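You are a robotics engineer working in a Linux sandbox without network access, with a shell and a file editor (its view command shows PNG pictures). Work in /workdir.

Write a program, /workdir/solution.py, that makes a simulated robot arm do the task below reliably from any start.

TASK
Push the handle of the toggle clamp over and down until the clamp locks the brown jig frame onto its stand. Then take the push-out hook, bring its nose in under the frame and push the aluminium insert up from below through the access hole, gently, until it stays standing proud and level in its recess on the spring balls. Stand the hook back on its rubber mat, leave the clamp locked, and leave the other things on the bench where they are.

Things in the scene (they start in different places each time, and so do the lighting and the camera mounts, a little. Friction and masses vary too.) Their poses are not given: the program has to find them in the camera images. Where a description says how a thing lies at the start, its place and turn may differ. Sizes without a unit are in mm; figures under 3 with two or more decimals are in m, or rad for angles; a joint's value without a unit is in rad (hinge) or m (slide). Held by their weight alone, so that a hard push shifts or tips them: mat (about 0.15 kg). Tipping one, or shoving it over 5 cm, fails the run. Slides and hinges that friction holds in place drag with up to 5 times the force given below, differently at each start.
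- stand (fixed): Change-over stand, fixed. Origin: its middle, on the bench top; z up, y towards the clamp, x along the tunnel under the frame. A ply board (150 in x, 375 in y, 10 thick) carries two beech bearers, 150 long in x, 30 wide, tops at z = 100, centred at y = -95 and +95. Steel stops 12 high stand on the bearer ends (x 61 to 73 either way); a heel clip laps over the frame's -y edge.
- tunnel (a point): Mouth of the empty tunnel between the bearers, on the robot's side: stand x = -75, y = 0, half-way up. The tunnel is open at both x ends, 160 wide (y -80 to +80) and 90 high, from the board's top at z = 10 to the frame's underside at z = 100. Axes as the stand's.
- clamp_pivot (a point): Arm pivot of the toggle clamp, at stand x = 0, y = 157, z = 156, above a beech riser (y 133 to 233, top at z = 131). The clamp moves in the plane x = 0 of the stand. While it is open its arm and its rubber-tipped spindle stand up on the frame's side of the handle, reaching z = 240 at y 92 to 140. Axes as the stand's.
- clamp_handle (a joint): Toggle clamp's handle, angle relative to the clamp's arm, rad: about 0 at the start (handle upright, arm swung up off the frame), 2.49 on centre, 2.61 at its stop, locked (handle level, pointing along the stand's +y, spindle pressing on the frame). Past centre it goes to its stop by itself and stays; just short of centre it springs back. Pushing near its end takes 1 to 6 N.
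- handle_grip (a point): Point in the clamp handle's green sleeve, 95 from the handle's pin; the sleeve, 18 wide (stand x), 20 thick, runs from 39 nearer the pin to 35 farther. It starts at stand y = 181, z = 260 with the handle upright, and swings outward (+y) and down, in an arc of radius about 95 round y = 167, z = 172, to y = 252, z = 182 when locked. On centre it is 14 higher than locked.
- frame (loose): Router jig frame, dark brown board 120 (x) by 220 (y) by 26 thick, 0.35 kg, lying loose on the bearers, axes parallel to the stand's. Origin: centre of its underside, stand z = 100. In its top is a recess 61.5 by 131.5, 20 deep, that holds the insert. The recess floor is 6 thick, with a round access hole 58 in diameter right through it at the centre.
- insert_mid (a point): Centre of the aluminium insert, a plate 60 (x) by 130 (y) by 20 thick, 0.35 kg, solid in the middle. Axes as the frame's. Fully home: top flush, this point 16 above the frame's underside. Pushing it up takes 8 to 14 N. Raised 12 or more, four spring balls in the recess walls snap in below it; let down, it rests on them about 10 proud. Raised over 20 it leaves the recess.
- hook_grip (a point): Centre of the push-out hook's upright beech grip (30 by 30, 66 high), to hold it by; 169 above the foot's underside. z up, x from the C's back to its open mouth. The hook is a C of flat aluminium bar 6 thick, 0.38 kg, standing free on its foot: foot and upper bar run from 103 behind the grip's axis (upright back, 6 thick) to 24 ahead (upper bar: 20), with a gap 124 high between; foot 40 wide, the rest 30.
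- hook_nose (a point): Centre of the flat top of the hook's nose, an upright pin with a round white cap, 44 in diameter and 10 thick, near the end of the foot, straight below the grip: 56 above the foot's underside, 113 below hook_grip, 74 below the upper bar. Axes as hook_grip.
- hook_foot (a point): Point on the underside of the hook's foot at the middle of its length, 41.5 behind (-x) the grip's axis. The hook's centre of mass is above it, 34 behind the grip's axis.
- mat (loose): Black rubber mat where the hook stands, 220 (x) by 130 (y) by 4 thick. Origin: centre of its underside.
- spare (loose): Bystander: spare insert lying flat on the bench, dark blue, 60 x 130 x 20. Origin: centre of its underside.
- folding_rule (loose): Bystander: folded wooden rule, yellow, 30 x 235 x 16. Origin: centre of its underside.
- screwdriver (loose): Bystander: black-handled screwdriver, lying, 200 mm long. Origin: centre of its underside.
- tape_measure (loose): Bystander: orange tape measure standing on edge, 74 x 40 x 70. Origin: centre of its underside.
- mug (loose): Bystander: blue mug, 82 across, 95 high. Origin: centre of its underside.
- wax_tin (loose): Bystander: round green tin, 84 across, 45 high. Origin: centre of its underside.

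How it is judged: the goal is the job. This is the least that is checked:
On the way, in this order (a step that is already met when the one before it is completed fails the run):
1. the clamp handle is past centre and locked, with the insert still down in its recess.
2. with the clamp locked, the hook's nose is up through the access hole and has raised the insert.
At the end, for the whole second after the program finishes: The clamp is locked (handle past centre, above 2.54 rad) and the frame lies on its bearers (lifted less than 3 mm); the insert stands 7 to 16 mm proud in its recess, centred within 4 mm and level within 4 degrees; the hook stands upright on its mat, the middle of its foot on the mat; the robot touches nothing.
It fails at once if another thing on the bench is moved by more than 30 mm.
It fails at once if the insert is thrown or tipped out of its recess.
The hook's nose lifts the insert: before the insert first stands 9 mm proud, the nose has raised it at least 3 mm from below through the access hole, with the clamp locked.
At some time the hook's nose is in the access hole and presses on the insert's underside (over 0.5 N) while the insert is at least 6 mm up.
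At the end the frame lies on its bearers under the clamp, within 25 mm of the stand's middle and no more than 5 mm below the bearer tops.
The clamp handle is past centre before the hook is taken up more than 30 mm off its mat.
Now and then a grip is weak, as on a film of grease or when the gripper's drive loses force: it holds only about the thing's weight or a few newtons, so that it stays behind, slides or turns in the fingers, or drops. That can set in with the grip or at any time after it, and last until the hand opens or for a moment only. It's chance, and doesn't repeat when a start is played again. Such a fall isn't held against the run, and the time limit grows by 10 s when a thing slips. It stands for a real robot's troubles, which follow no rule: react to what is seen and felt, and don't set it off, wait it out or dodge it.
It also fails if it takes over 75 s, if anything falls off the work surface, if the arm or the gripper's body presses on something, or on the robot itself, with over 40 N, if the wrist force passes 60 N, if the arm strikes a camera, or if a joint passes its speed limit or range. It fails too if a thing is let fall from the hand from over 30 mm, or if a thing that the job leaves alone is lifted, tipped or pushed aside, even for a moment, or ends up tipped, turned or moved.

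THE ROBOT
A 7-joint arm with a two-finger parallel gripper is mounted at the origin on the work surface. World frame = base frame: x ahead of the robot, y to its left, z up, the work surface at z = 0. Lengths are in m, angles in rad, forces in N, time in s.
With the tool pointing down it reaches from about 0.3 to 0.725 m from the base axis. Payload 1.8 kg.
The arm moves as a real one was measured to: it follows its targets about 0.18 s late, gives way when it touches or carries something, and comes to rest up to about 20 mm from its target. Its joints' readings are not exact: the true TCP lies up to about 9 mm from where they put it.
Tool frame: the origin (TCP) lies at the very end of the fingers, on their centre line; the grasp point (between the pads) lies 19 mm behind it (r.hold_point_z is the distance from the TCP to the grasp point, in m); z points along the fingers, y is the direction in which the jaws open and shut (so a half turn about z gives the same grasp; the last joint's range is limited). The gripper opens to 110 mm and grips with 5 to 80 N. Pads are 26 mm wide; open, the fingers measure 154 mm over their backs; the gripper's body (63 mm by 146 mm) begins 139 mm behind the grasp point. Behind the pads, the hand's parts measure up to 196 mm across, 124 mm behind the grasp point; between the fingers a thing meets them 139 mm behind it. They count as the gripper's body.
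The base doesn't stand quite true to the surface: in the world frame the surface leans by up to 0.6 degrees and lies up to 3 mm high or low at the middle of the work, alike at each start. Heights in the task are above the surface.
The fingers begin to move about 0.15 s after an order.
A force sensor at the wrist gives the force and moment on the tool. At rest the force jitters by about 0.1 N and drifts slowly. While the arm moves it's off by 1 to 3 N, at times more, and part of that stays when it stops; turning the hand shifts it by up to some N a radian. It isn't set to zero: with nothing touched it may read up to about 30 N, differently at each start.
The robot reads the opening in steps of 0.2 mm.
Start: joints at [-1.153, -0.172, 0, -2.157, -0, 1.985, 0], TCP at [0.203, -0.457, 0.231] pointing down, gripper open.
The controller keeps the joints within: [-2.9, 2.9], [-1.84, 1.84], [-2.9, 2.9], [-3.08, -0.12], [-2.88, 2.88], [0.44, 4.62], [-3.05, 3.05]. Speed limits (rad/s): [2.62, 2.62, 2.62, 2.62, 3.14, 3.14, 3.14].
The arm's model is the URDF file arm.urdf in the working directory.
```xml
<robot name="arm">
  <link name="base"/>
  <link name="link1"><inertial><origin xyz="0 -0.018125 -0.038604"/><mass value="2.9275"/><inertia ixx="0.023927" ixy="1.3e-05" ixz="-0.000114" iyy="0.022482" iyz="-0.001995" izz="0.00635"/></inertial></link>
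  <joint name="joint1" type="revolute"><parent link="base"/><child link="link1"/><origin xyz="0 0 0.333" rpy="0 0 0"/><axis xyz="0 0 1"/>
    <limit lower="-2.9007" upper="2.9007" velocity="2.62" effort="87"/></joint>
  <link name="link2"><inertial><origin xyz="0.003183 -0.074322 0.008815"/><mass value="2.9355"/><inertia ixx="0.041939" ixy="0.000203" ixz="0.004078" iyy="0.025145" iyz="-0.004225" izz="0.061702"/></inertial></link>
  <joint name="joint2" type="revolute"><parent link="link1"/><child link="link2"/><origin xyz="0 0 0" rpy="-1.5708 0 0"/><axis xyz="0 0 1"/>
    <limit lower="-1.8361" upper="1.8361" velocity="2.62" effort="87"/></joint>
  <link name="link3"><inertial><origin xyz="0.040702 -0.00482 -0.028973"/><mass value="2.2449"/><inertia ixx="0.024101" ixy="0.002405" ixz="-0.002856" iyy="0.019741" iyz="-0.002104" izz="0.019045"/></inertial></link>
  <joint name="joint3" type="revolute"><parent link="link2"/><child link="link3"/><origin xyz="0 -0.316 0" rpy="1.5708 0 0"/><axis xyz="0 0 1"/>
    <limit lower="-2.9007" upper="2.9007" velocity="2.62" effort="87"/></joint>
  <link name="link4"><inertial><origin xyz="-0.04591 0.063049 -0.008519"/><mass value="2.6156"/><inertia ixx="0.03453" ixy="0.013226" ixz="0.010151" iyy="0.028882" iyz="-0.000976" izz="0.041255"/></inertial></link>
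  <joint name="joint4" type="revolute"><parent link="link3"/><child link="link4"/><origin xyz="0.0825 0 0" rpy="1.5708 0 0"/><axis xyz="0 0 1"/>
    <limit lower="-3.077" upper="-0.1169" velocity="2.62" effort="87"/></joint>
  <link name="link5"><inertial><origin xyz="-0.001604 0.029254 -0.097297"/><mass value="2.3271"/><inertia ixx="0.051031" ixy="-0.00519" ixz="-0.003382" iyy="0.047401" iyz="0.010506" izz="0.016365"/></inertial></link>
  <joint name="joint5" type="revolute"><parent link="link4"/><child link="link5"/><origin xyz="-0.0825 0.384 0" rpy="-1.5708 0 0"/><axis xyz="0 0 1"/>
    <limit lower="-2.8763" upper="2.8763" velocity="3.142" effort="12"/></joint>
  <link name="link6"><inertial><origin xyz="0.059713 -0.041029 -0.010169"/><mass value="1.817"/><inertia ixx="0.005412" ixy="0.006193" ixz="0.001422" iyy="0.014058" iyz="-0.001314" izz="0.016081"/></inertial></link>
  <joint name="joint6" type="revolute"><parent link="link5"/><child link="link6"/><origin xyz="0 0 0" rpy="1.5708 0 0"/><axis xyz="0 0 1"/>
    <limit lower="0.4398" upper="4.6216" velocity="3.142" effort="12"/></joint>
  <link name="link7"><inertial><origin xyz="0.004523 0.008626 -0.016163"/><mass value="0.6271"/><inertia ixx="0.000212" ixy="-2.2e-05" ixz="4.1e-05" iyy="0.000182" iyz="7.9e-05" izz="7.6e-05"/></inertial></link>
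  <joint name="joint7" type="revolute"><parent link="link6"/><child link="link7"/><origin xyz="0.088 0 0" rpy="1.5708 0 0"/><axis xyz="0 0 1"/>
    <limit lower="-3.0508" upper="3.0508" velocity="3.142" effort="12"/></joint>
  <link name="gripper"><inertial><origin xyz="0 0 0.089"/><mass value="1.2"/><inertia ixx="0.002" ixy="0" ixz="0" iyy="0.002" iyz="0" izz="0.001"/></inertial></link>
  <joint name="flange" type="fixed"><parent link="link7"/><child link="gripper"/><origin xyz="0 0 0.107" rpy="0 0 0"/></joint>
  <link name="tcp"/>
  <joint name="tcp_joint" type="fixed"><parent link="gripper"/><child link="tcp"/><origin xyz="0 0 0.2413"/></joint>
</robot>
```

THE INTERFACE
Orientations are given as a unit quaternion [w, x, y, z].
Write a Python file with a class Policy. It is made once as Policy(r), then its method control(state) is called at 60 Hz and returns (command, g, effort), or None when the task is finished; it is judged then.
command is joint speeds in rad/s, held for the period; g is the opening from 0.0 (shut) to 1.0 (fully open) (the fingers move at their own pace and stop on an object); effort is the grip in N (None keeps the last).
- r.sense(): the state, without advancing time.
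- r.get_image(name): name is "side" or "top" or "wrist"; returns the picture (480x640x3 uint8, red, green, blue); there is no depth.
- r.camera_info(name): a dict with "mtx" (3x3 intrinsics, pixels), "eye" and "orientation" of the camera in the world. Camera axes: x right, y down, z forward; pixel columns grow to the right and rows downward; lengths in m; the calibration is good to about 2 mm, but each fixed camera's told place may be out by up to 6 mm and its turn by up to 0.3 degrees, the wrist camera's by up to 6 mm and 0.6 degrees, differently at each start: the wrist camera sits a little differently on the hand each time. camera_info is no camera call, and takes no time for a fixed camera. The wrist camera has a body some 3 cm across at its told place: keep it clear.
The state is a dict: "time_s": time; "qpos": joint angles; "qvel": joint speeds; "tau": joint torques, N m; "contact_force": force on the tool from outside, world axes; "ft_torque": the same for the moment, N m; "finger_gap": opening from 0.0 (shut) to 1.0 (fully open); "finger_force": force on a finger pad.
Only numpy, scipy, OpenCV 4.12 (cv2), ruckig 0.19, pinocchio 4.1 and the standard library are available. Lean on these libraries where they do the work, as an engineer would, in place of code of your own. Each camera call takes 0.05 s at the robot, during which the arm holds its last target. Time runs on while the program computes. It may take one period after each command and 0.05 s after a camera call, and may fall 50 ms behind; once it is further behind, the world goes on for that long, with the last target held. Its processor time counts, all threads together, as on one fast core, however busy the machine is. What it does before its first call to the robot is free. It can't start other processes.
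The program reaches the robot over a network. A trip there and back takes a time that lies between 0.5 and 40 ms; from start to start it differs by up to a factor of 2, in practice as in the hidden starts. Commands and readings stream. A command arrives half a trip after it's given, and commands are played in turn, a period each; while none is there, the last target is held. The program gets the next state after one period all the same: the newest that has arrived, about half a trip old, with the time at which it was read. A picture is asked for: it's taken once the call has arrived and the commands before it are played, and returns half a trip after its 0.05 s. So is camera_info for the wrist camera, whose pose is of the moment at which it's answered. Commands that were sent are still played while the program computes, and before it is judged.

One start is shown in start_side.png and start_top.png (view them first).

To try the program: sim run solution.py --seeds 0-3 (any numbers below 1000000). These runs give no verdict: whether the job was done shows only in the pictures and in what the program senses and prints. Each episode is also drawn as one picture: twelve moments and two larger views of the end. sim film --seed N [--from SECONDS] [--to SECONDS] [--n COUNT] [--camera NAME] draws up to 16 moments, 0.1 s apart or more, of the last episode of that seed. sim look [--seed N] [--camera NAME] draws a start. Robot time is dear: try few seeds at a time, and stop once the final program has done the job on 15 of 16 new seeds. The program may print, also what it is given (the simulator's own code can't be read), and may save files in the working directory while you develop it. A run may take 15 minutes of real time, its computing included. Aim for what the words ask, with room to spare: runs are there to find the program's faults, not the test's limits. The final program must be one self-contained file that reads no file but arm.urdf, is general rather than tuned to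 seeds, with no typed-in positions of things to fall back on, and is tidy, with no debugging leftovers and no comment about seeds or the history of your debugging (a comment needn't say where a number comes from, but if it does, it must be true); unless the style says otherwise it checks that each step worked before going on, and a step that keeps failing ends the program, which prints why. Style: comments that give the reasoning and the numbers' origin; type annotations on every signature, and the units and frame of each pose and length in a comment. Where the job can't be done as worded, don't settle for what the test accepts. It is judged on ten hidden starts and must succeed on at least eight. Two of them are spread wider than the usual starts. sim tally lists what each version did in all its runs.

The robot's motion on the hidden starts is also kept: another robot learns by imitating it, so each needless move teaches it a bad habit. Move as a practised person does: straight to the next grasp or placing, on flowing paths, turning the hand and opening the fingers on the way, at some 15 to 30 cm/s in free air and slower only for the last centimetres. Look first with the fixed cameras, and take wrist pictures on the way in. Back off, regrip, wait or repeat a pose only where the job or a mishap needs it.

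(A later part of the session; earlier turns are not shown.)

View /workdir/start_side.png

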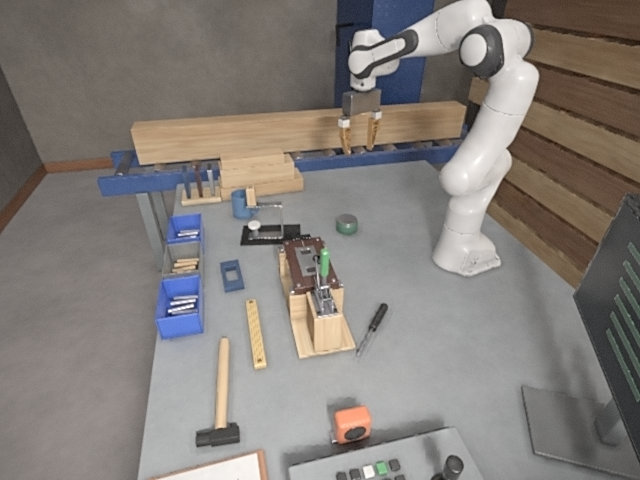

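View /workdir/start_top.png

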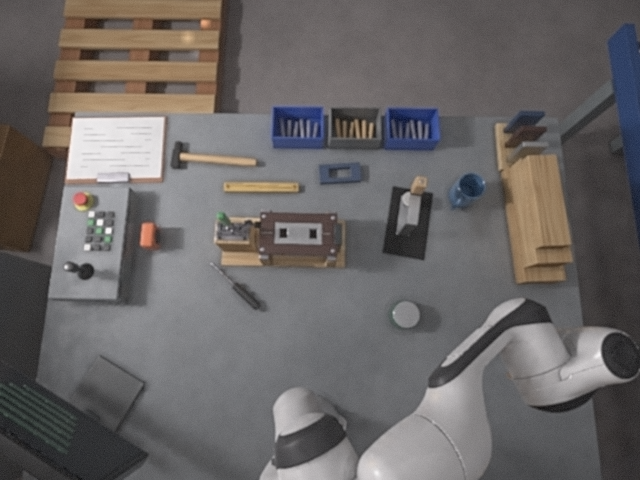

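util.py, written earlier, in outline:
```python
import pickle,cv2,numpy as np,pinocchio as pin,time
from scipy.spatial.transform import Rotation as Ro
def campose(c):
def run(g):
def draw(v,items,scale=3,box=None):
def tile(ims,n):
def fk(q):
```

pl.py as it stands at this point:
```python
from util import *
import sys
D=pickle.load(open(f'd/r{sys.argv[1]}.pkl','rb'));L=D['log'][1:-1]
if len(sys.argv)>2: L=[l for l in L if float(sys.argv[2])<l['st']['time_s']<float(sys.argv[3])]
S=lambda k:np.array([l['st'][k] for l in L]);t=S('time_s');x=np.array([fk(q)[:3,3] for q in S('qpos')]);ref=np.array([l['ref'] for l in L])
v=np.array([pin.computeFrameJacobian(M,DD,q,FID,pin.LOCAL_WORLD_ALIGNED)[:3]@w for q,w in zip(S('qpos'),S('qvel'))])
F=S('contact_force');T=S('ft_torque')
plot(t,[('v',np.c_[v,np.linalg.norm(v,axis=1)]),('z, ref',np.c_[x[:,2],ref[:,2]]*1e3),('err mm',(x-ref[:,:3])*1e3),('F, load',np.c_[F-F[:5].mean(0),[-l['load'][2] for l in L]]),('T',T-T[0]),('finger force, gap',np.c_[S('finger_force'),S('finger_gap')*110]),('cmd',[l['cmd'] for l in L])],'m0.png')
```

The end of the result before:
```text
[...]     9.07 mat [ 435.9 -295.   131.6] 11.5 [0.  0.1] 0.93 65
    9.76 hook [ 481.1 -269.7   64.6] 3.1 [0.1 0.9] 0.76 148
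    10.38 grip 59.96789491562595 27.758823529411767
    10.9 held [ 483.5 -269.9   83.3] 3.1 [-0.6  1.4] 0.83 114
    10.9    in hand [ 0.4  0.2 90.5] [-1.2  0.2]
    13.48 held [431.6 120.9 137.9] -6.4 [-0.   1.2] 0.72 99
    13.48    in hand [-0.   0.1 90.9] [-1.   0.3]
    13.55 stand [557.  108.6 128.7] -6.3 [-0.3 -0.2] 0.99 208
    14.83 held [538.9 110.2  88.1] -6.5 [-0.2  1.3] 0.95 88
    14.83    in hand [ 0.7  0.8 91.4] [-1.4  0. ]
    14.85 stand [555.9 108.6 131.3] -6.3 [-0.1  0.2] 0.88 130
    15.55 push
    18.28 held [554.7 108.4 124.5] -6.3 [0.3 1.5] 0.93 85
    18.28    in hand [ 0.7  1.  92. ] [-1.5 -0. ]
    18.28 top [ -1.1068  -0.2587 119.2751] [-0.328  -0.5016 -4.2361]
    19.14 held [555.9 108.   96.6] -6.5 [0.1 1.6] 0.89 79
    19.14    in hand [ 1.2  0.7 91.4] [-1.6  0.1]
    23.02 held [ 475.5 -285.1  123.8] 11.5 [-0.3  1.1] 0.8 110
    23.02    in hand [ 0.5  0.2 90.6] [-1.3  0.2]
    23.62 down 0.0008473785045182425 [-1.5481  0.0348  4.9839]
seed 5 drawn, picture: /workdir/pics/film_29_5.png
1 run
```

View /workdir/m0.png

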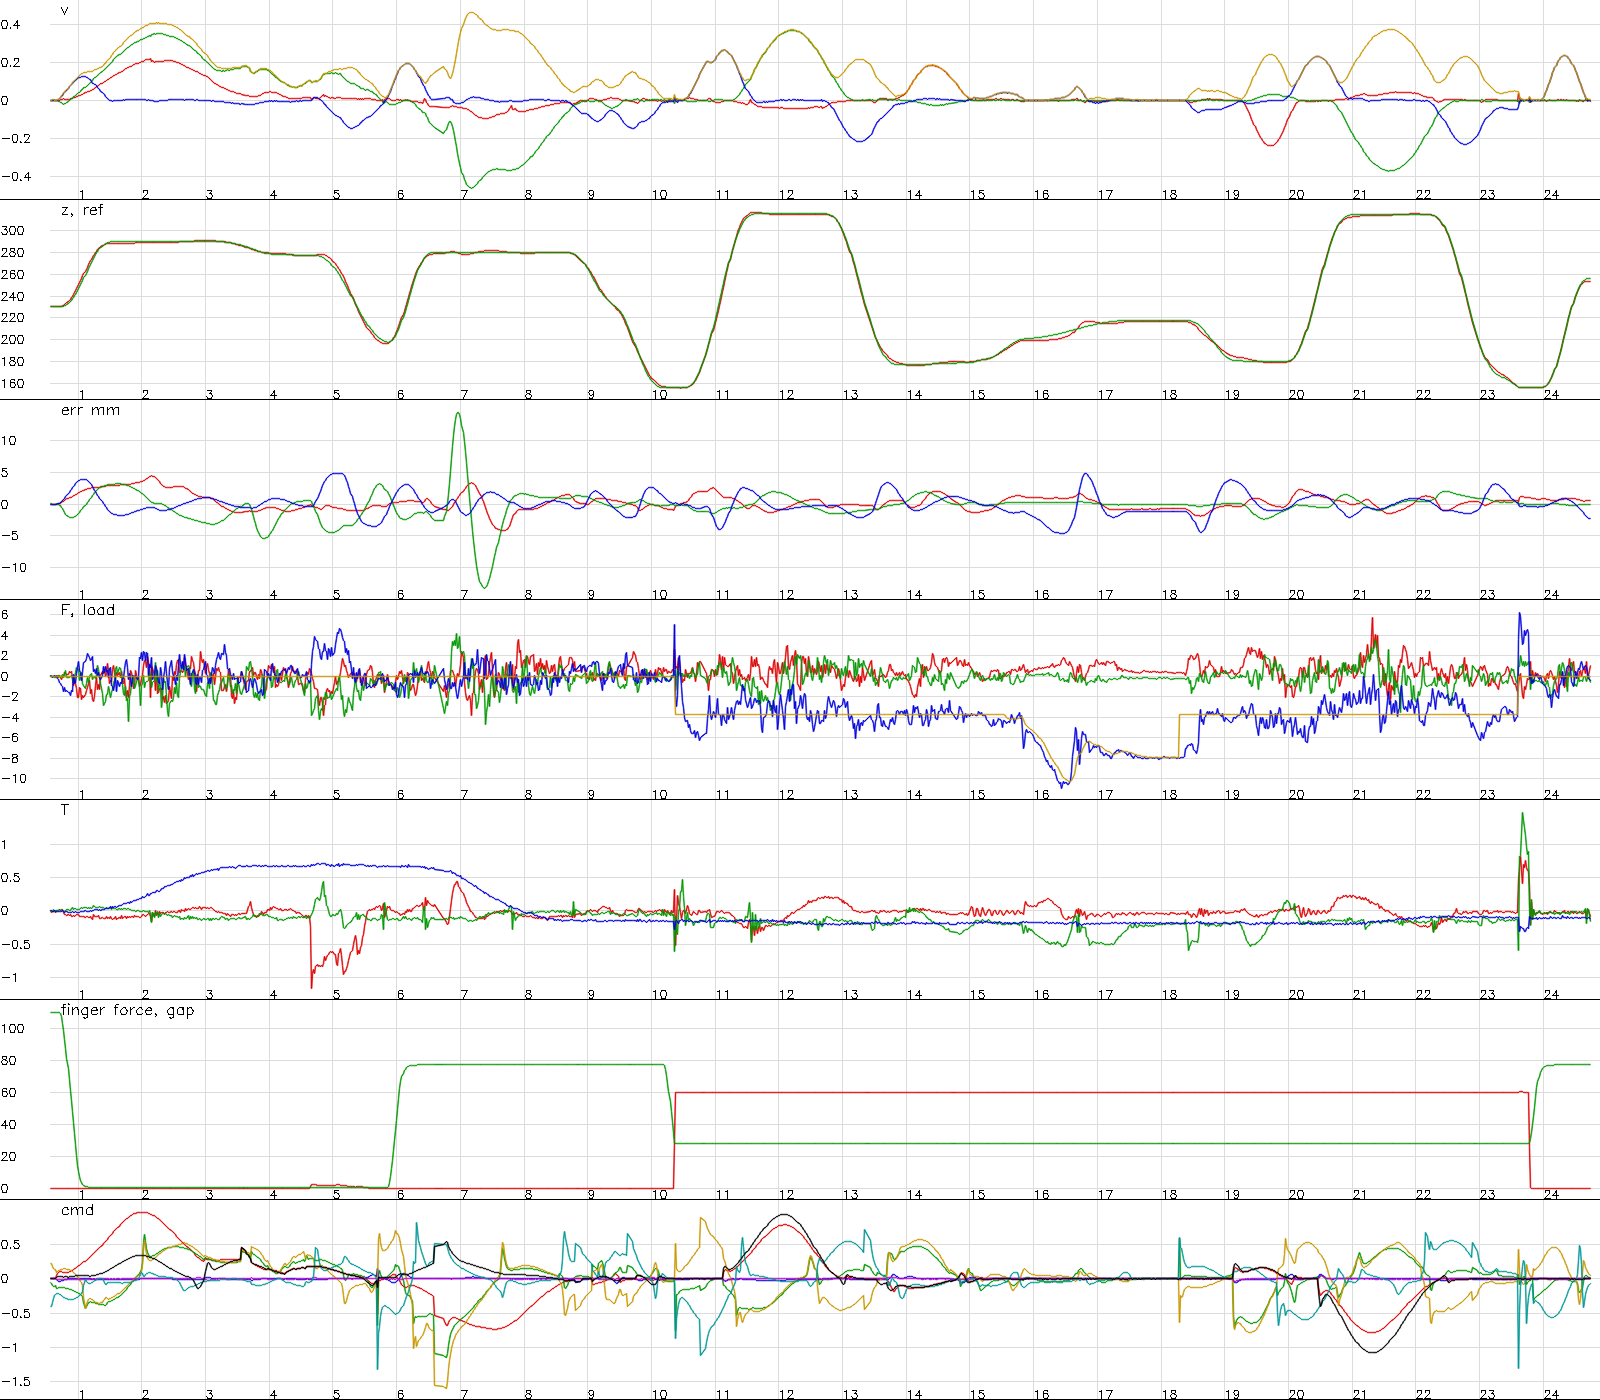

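View /workdir/pics/film_29_5.png

```bash
cd /workdir; cat > pv.py <<'E'
from util import *
import sys
D=pickle.load(open(f'd/r{sys.argv[1]}.pkl','rb'));ims=[]
P=D['pics'][2:]
if len(sys.argv)>2: P=[p for p in P if float(sys.argv[2])<p['t']<float(sys.argv[3])]
for p in P:
    im=p['rgb'][...,::-1].copy();cv2.putText(im,'%.2f'%p['t'],(5,25),0,.8,(0,0,255),2);ims.append(cv2.resize(im,None,fx=.75,fy=.75,interpolation=cv2.INTER_AREA))
cv2.imwrite('m1.png',tile(ims,4))
E
python3 pv.py 5; cat > pz.py <<'E'
from util import *
import sys
D=pickle.load(open(f'd/r{sys.argv[1]}.pkl','rb'));L=[l for l in D['log'] if float(sys.argv[2])<l['st']['time_s']<float(sys.argv[3])]
for l in L[::int(sys.argv[4])]:
    n=np.linalg.inv(l['stand'])@fk(l['st']['qpos'])@l['held']@[0,0,.056,1]
    print('%.2f'%l['st']['time_s'],(n[:3]*1e3).round(1),(l['st']['contact_force']-L[0]['st']['contact_force']).round(1),(l['st']['ft_torque']-L[0]['st']['ft_torque']).round(2),l['load'][2].round(1))
E
python3 pz.py 5 15.5 17.2 2
```

View /workdir/m1.png

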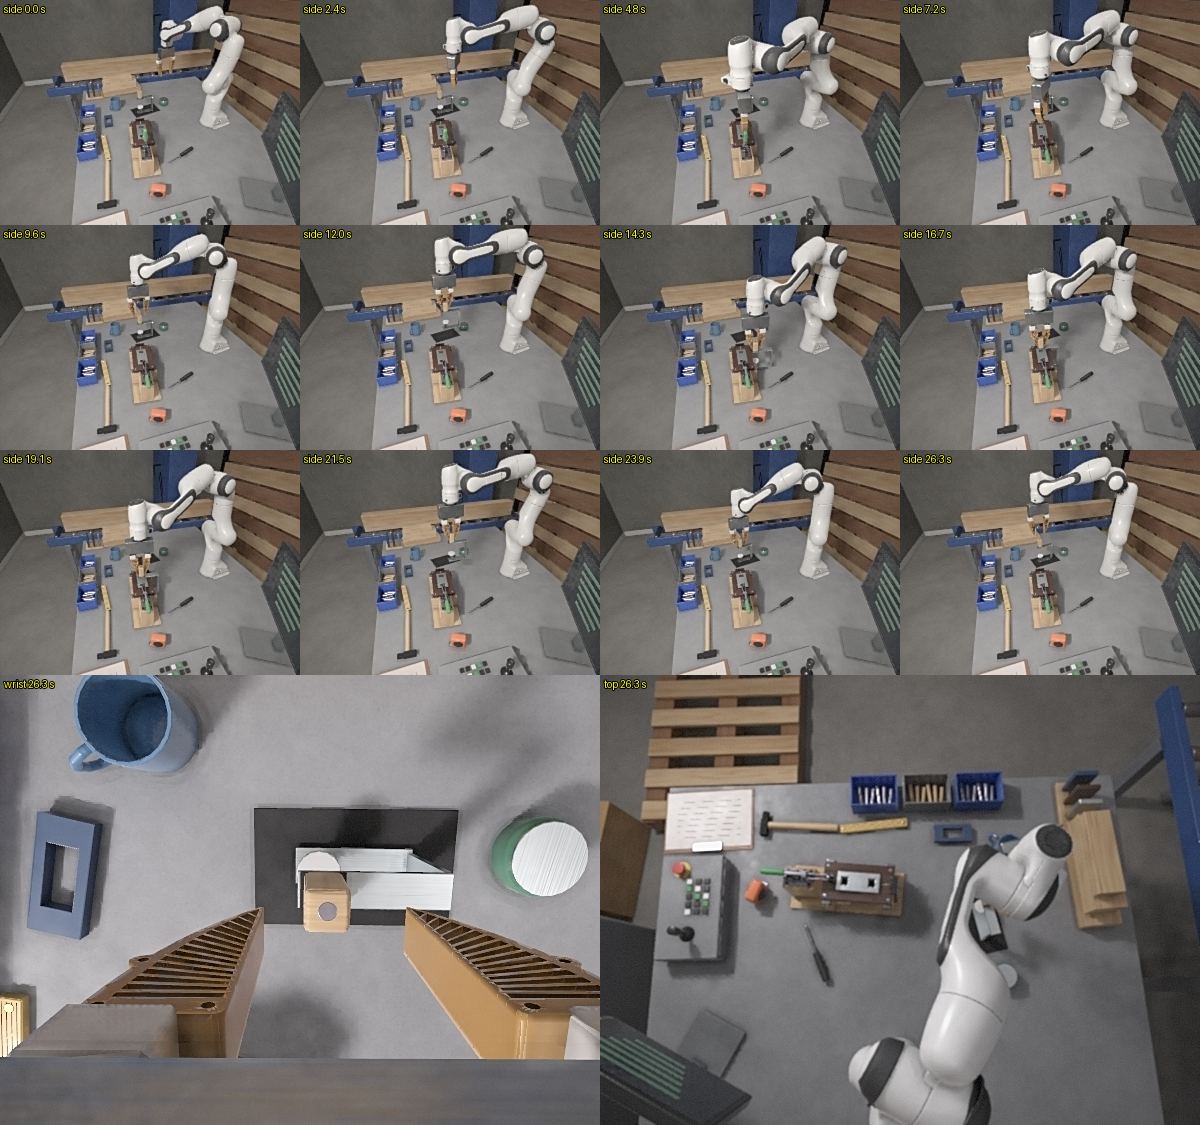

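```text
15.52 [ 0.4  0.1 92.4] [0. 0. 0.] [0. 0. 0.] 3.7
15.55 [ 0.6  0.2 93.8] [-0.   0.4  0.6] [ 0.03 -0.01  0.  ] 3.8
15.58 [ 0.7  0.3 95.1] [0.3 0.5 0.5] [0.06 0.01 0.  ] 4.1
15.62 [ 0.9  0.3 96.4] [0.4 0.4 0.5] [0.02 0.01 0.01] 4.2
15.65 [ 1.   0.3 97.7] [ 0.6 -0.3  1.3] [ 0.04 -0.   -0.01] 4.2
15.68 [ 1.1  0.4 98.9] [ 0.5 -0.4  0.9] [0.04 0.01 0.  ] 4.1
15.72 [  1.1   0.4 100. ] [0.5 0.  0.8] [0.   0.02 0.  ] 4.2
15.75 [  1.2   0.4 100.9] [0.4 0.6 1.2] [ 0.06  0.   -0.  ] 4.1
15.78 [  1.2   0.4 101.7] [0.8 0.1 1.5] [ 0.04 -0.02  0.01] 4.0
15.82 [  1.2   0.4 102.3] [ 0.6 -0.1  1.2] [0.02 0.02 0.01] 3.9
15.85 [  1.1   0.4 102.7] [ 0.6  0.2 -1.5] [ 0.12 -0.08  0.01] 4.5
15.88 [  1.1   0.4 102.7] [ 0.5  0.7 -0.1] [ 0.16 -0.07  0.02] 4.8
15.92 [  1.    0.4 102.7] [ 0.1  0.5 -0.5] [ 0.13 -0.07  0.01] 5.0
15.95 [  1.    0.4 102.7] [ 0.4  0.6 -0.4] [ 0.13 -0.1   0.02] 5.2
15.98 [  1.    0.4 102.7] [ 0.4  0.5 -0.6] [ 0.11 -0.1   0.02] 5.3
16.02 [  1.    0.3 102.7] [ 0.6  0.4 -1.2] [ 0.14 -0.14  0.01] 5.4
16.05 [  1.    0.3 102.8] [ 0.6  0.6 -1.5] [ 0.12 -0.15  0.02] 5.7
16.08 [  1.    0.3 102.8] [ 0.7  0.5 -1.6] [ 0.18 -0.18  0.01] 5.9
16.12 [  1.    0.3 102.8] [ 0.6  0.6 -2. ] [ 0.19 -0.22  0.01] 6.2
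16.15 [  0.9   0.3 102.8] [ 0.7  0.4 -2.4] [ 0.21 -0.23 -0.01] 6.5
16.18 [  0.9   0.3 102.8] [ 0.7  0.6 -3. ] [ 0.21 -0.26  0.  ] 6.8
16.22 [  0.9   0.3 102.9] [ 0.8  0.6 -3.2] [ 0.24 -0.26  0.01] 7.2
16.25 [  0.9   0.3 102.9] [ 0.8  0.4 -3.7] [ 0.23 -0.29 -0.  ] 7.6
16.28 [  0.9   0.3 103.1] [ 0.9  0.5 -3.7] [ 0.2  -0.27 -0.  ] 8.0
16.32 [  0.9   0.3 103.3] [ 0.9  0.4 -4.2] [ 0.17 -0.28  0.01] 8.3
16.35 [  0.9   0.3 103.6] [ 0.9  0.3 -4.5] [ 0.15 -0.31 -0.  ] 8.6
16.38 [  0.9   0.3 104. ] [ 1.1  0.6 -5.3] [ 0.1  -0.28 -0.  ] 9.0
16.42 [  0.8   0.3 104.4] [ 1.1 -0.1 -5.3] [ 0.08 -0.29 -0.  ] 9.4
16.45 [  0.8   0.3 104.8] [ 1.5  0.1 -5.5] [-0.02 -0.33  0.  ] 9.8
16.48 [  0.8   0.3 105.4] [ 1.6 -0.1 -5.4] [-0.07 -0.31 -0.02] 10.0
16.52 [  0.9   0.3 106.1] [ 1.2 -0.2 -5.3] [-0.08 -0.29 -0.02] 10.1
16.55 [  0.9   0.3 106.9] [ 1.  -0.2 -5.6] [-0.04 -0.21 -0.01] 10.2
16.58 [  1.    0.3 108. ] [ 1.1  0.7 -5.1] [-0.07 -0.12  0.01] 10.3
16.62 [  1.2   0.4 109.4] [ 0.7  0.2 -2.8] [-0.04  0.02 -0.01] 9.9
16.65 [  1.4   0.4 111.2] [-0.6  0.3 -0. ] [0.03 0.13 0.02] 9.0
16.68 [  1.8   0.6 113.6] [ 0.8 -0.2 -2.2] [ 0.01 -0.13 -0.05] 8.0
16.72 [  2.    0.7 115.9] [ 1.1  0.4 -3.6] [-0.03 -0.12 -0.01] 7.6
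16.75 [  2.1   0.7 117.8] [ 0.2 -0.2 -1.1] [ 0.03 -0.03 -0.04] 7.4
16.78 [  2.    0.6 119.2] [-0.3  0.2 -0.7] [-0.   -0.05 -0.02] 6.9
16.82 [  1.6   0.5 120. ] [-0.1 -0.2 -0.7] [-0.02 -0.05 -0.02] 6.5
16.85 [  1.4   0.5 120.3] [ 0.3 -0.3 -1.4] [-0.02 -0.2  -0.01] 6.4
16.88 [  1.3   0.4 120.3] [ 0.9 -0.1 -2.4] [-0.01 -0.32 -0.01] 6.4
16.92 [  1.1   0.4 120. ] [ 0.8 -0.2 -2. ] [ 0.02 -0.26 -0.01] 6.6
16.95 [  1.    0.3 119.7] [ 0.8 -0.2 -1.9] [-0.04 -0.28 -0.01] 6.7
16.98 [  0.7   0.2 119.2] [ 1.6 -0.  -1.9] [-0.   -0.29 -0.01] 6.7
17.02 [  0.5   0.2 118.8] [ 1.1  0.5 -1.7] [-0.01 -0.29 -0.01] 6.7
17.05 [  0.2   0.1 118.4] [ 1.1 -0.1 -2.4] [-0.03 -0.28 -0.  ] 6.8
17.08 [ -0.1  -0.  118. ] [ 1.1  0.  -2.4] [-0.02 -0.29  0.  ] 6.9
17.12 [ -0.3  -0.1 117.8] [ 1.1 -0.2 -2.7] [ 0.01 -0.3  -0.01] 7.1
17.15 [ -0.6  -0.2 117.7] [ 1.3 -0.2 -2.5] [ 0.01 -0.3  -0.  ] 7.3
17.18 [ -0.8  -0.2 117.7] [ 1.2  0.2 -2.7] [ 0.03 -0.31 -0.01] 7.4
```

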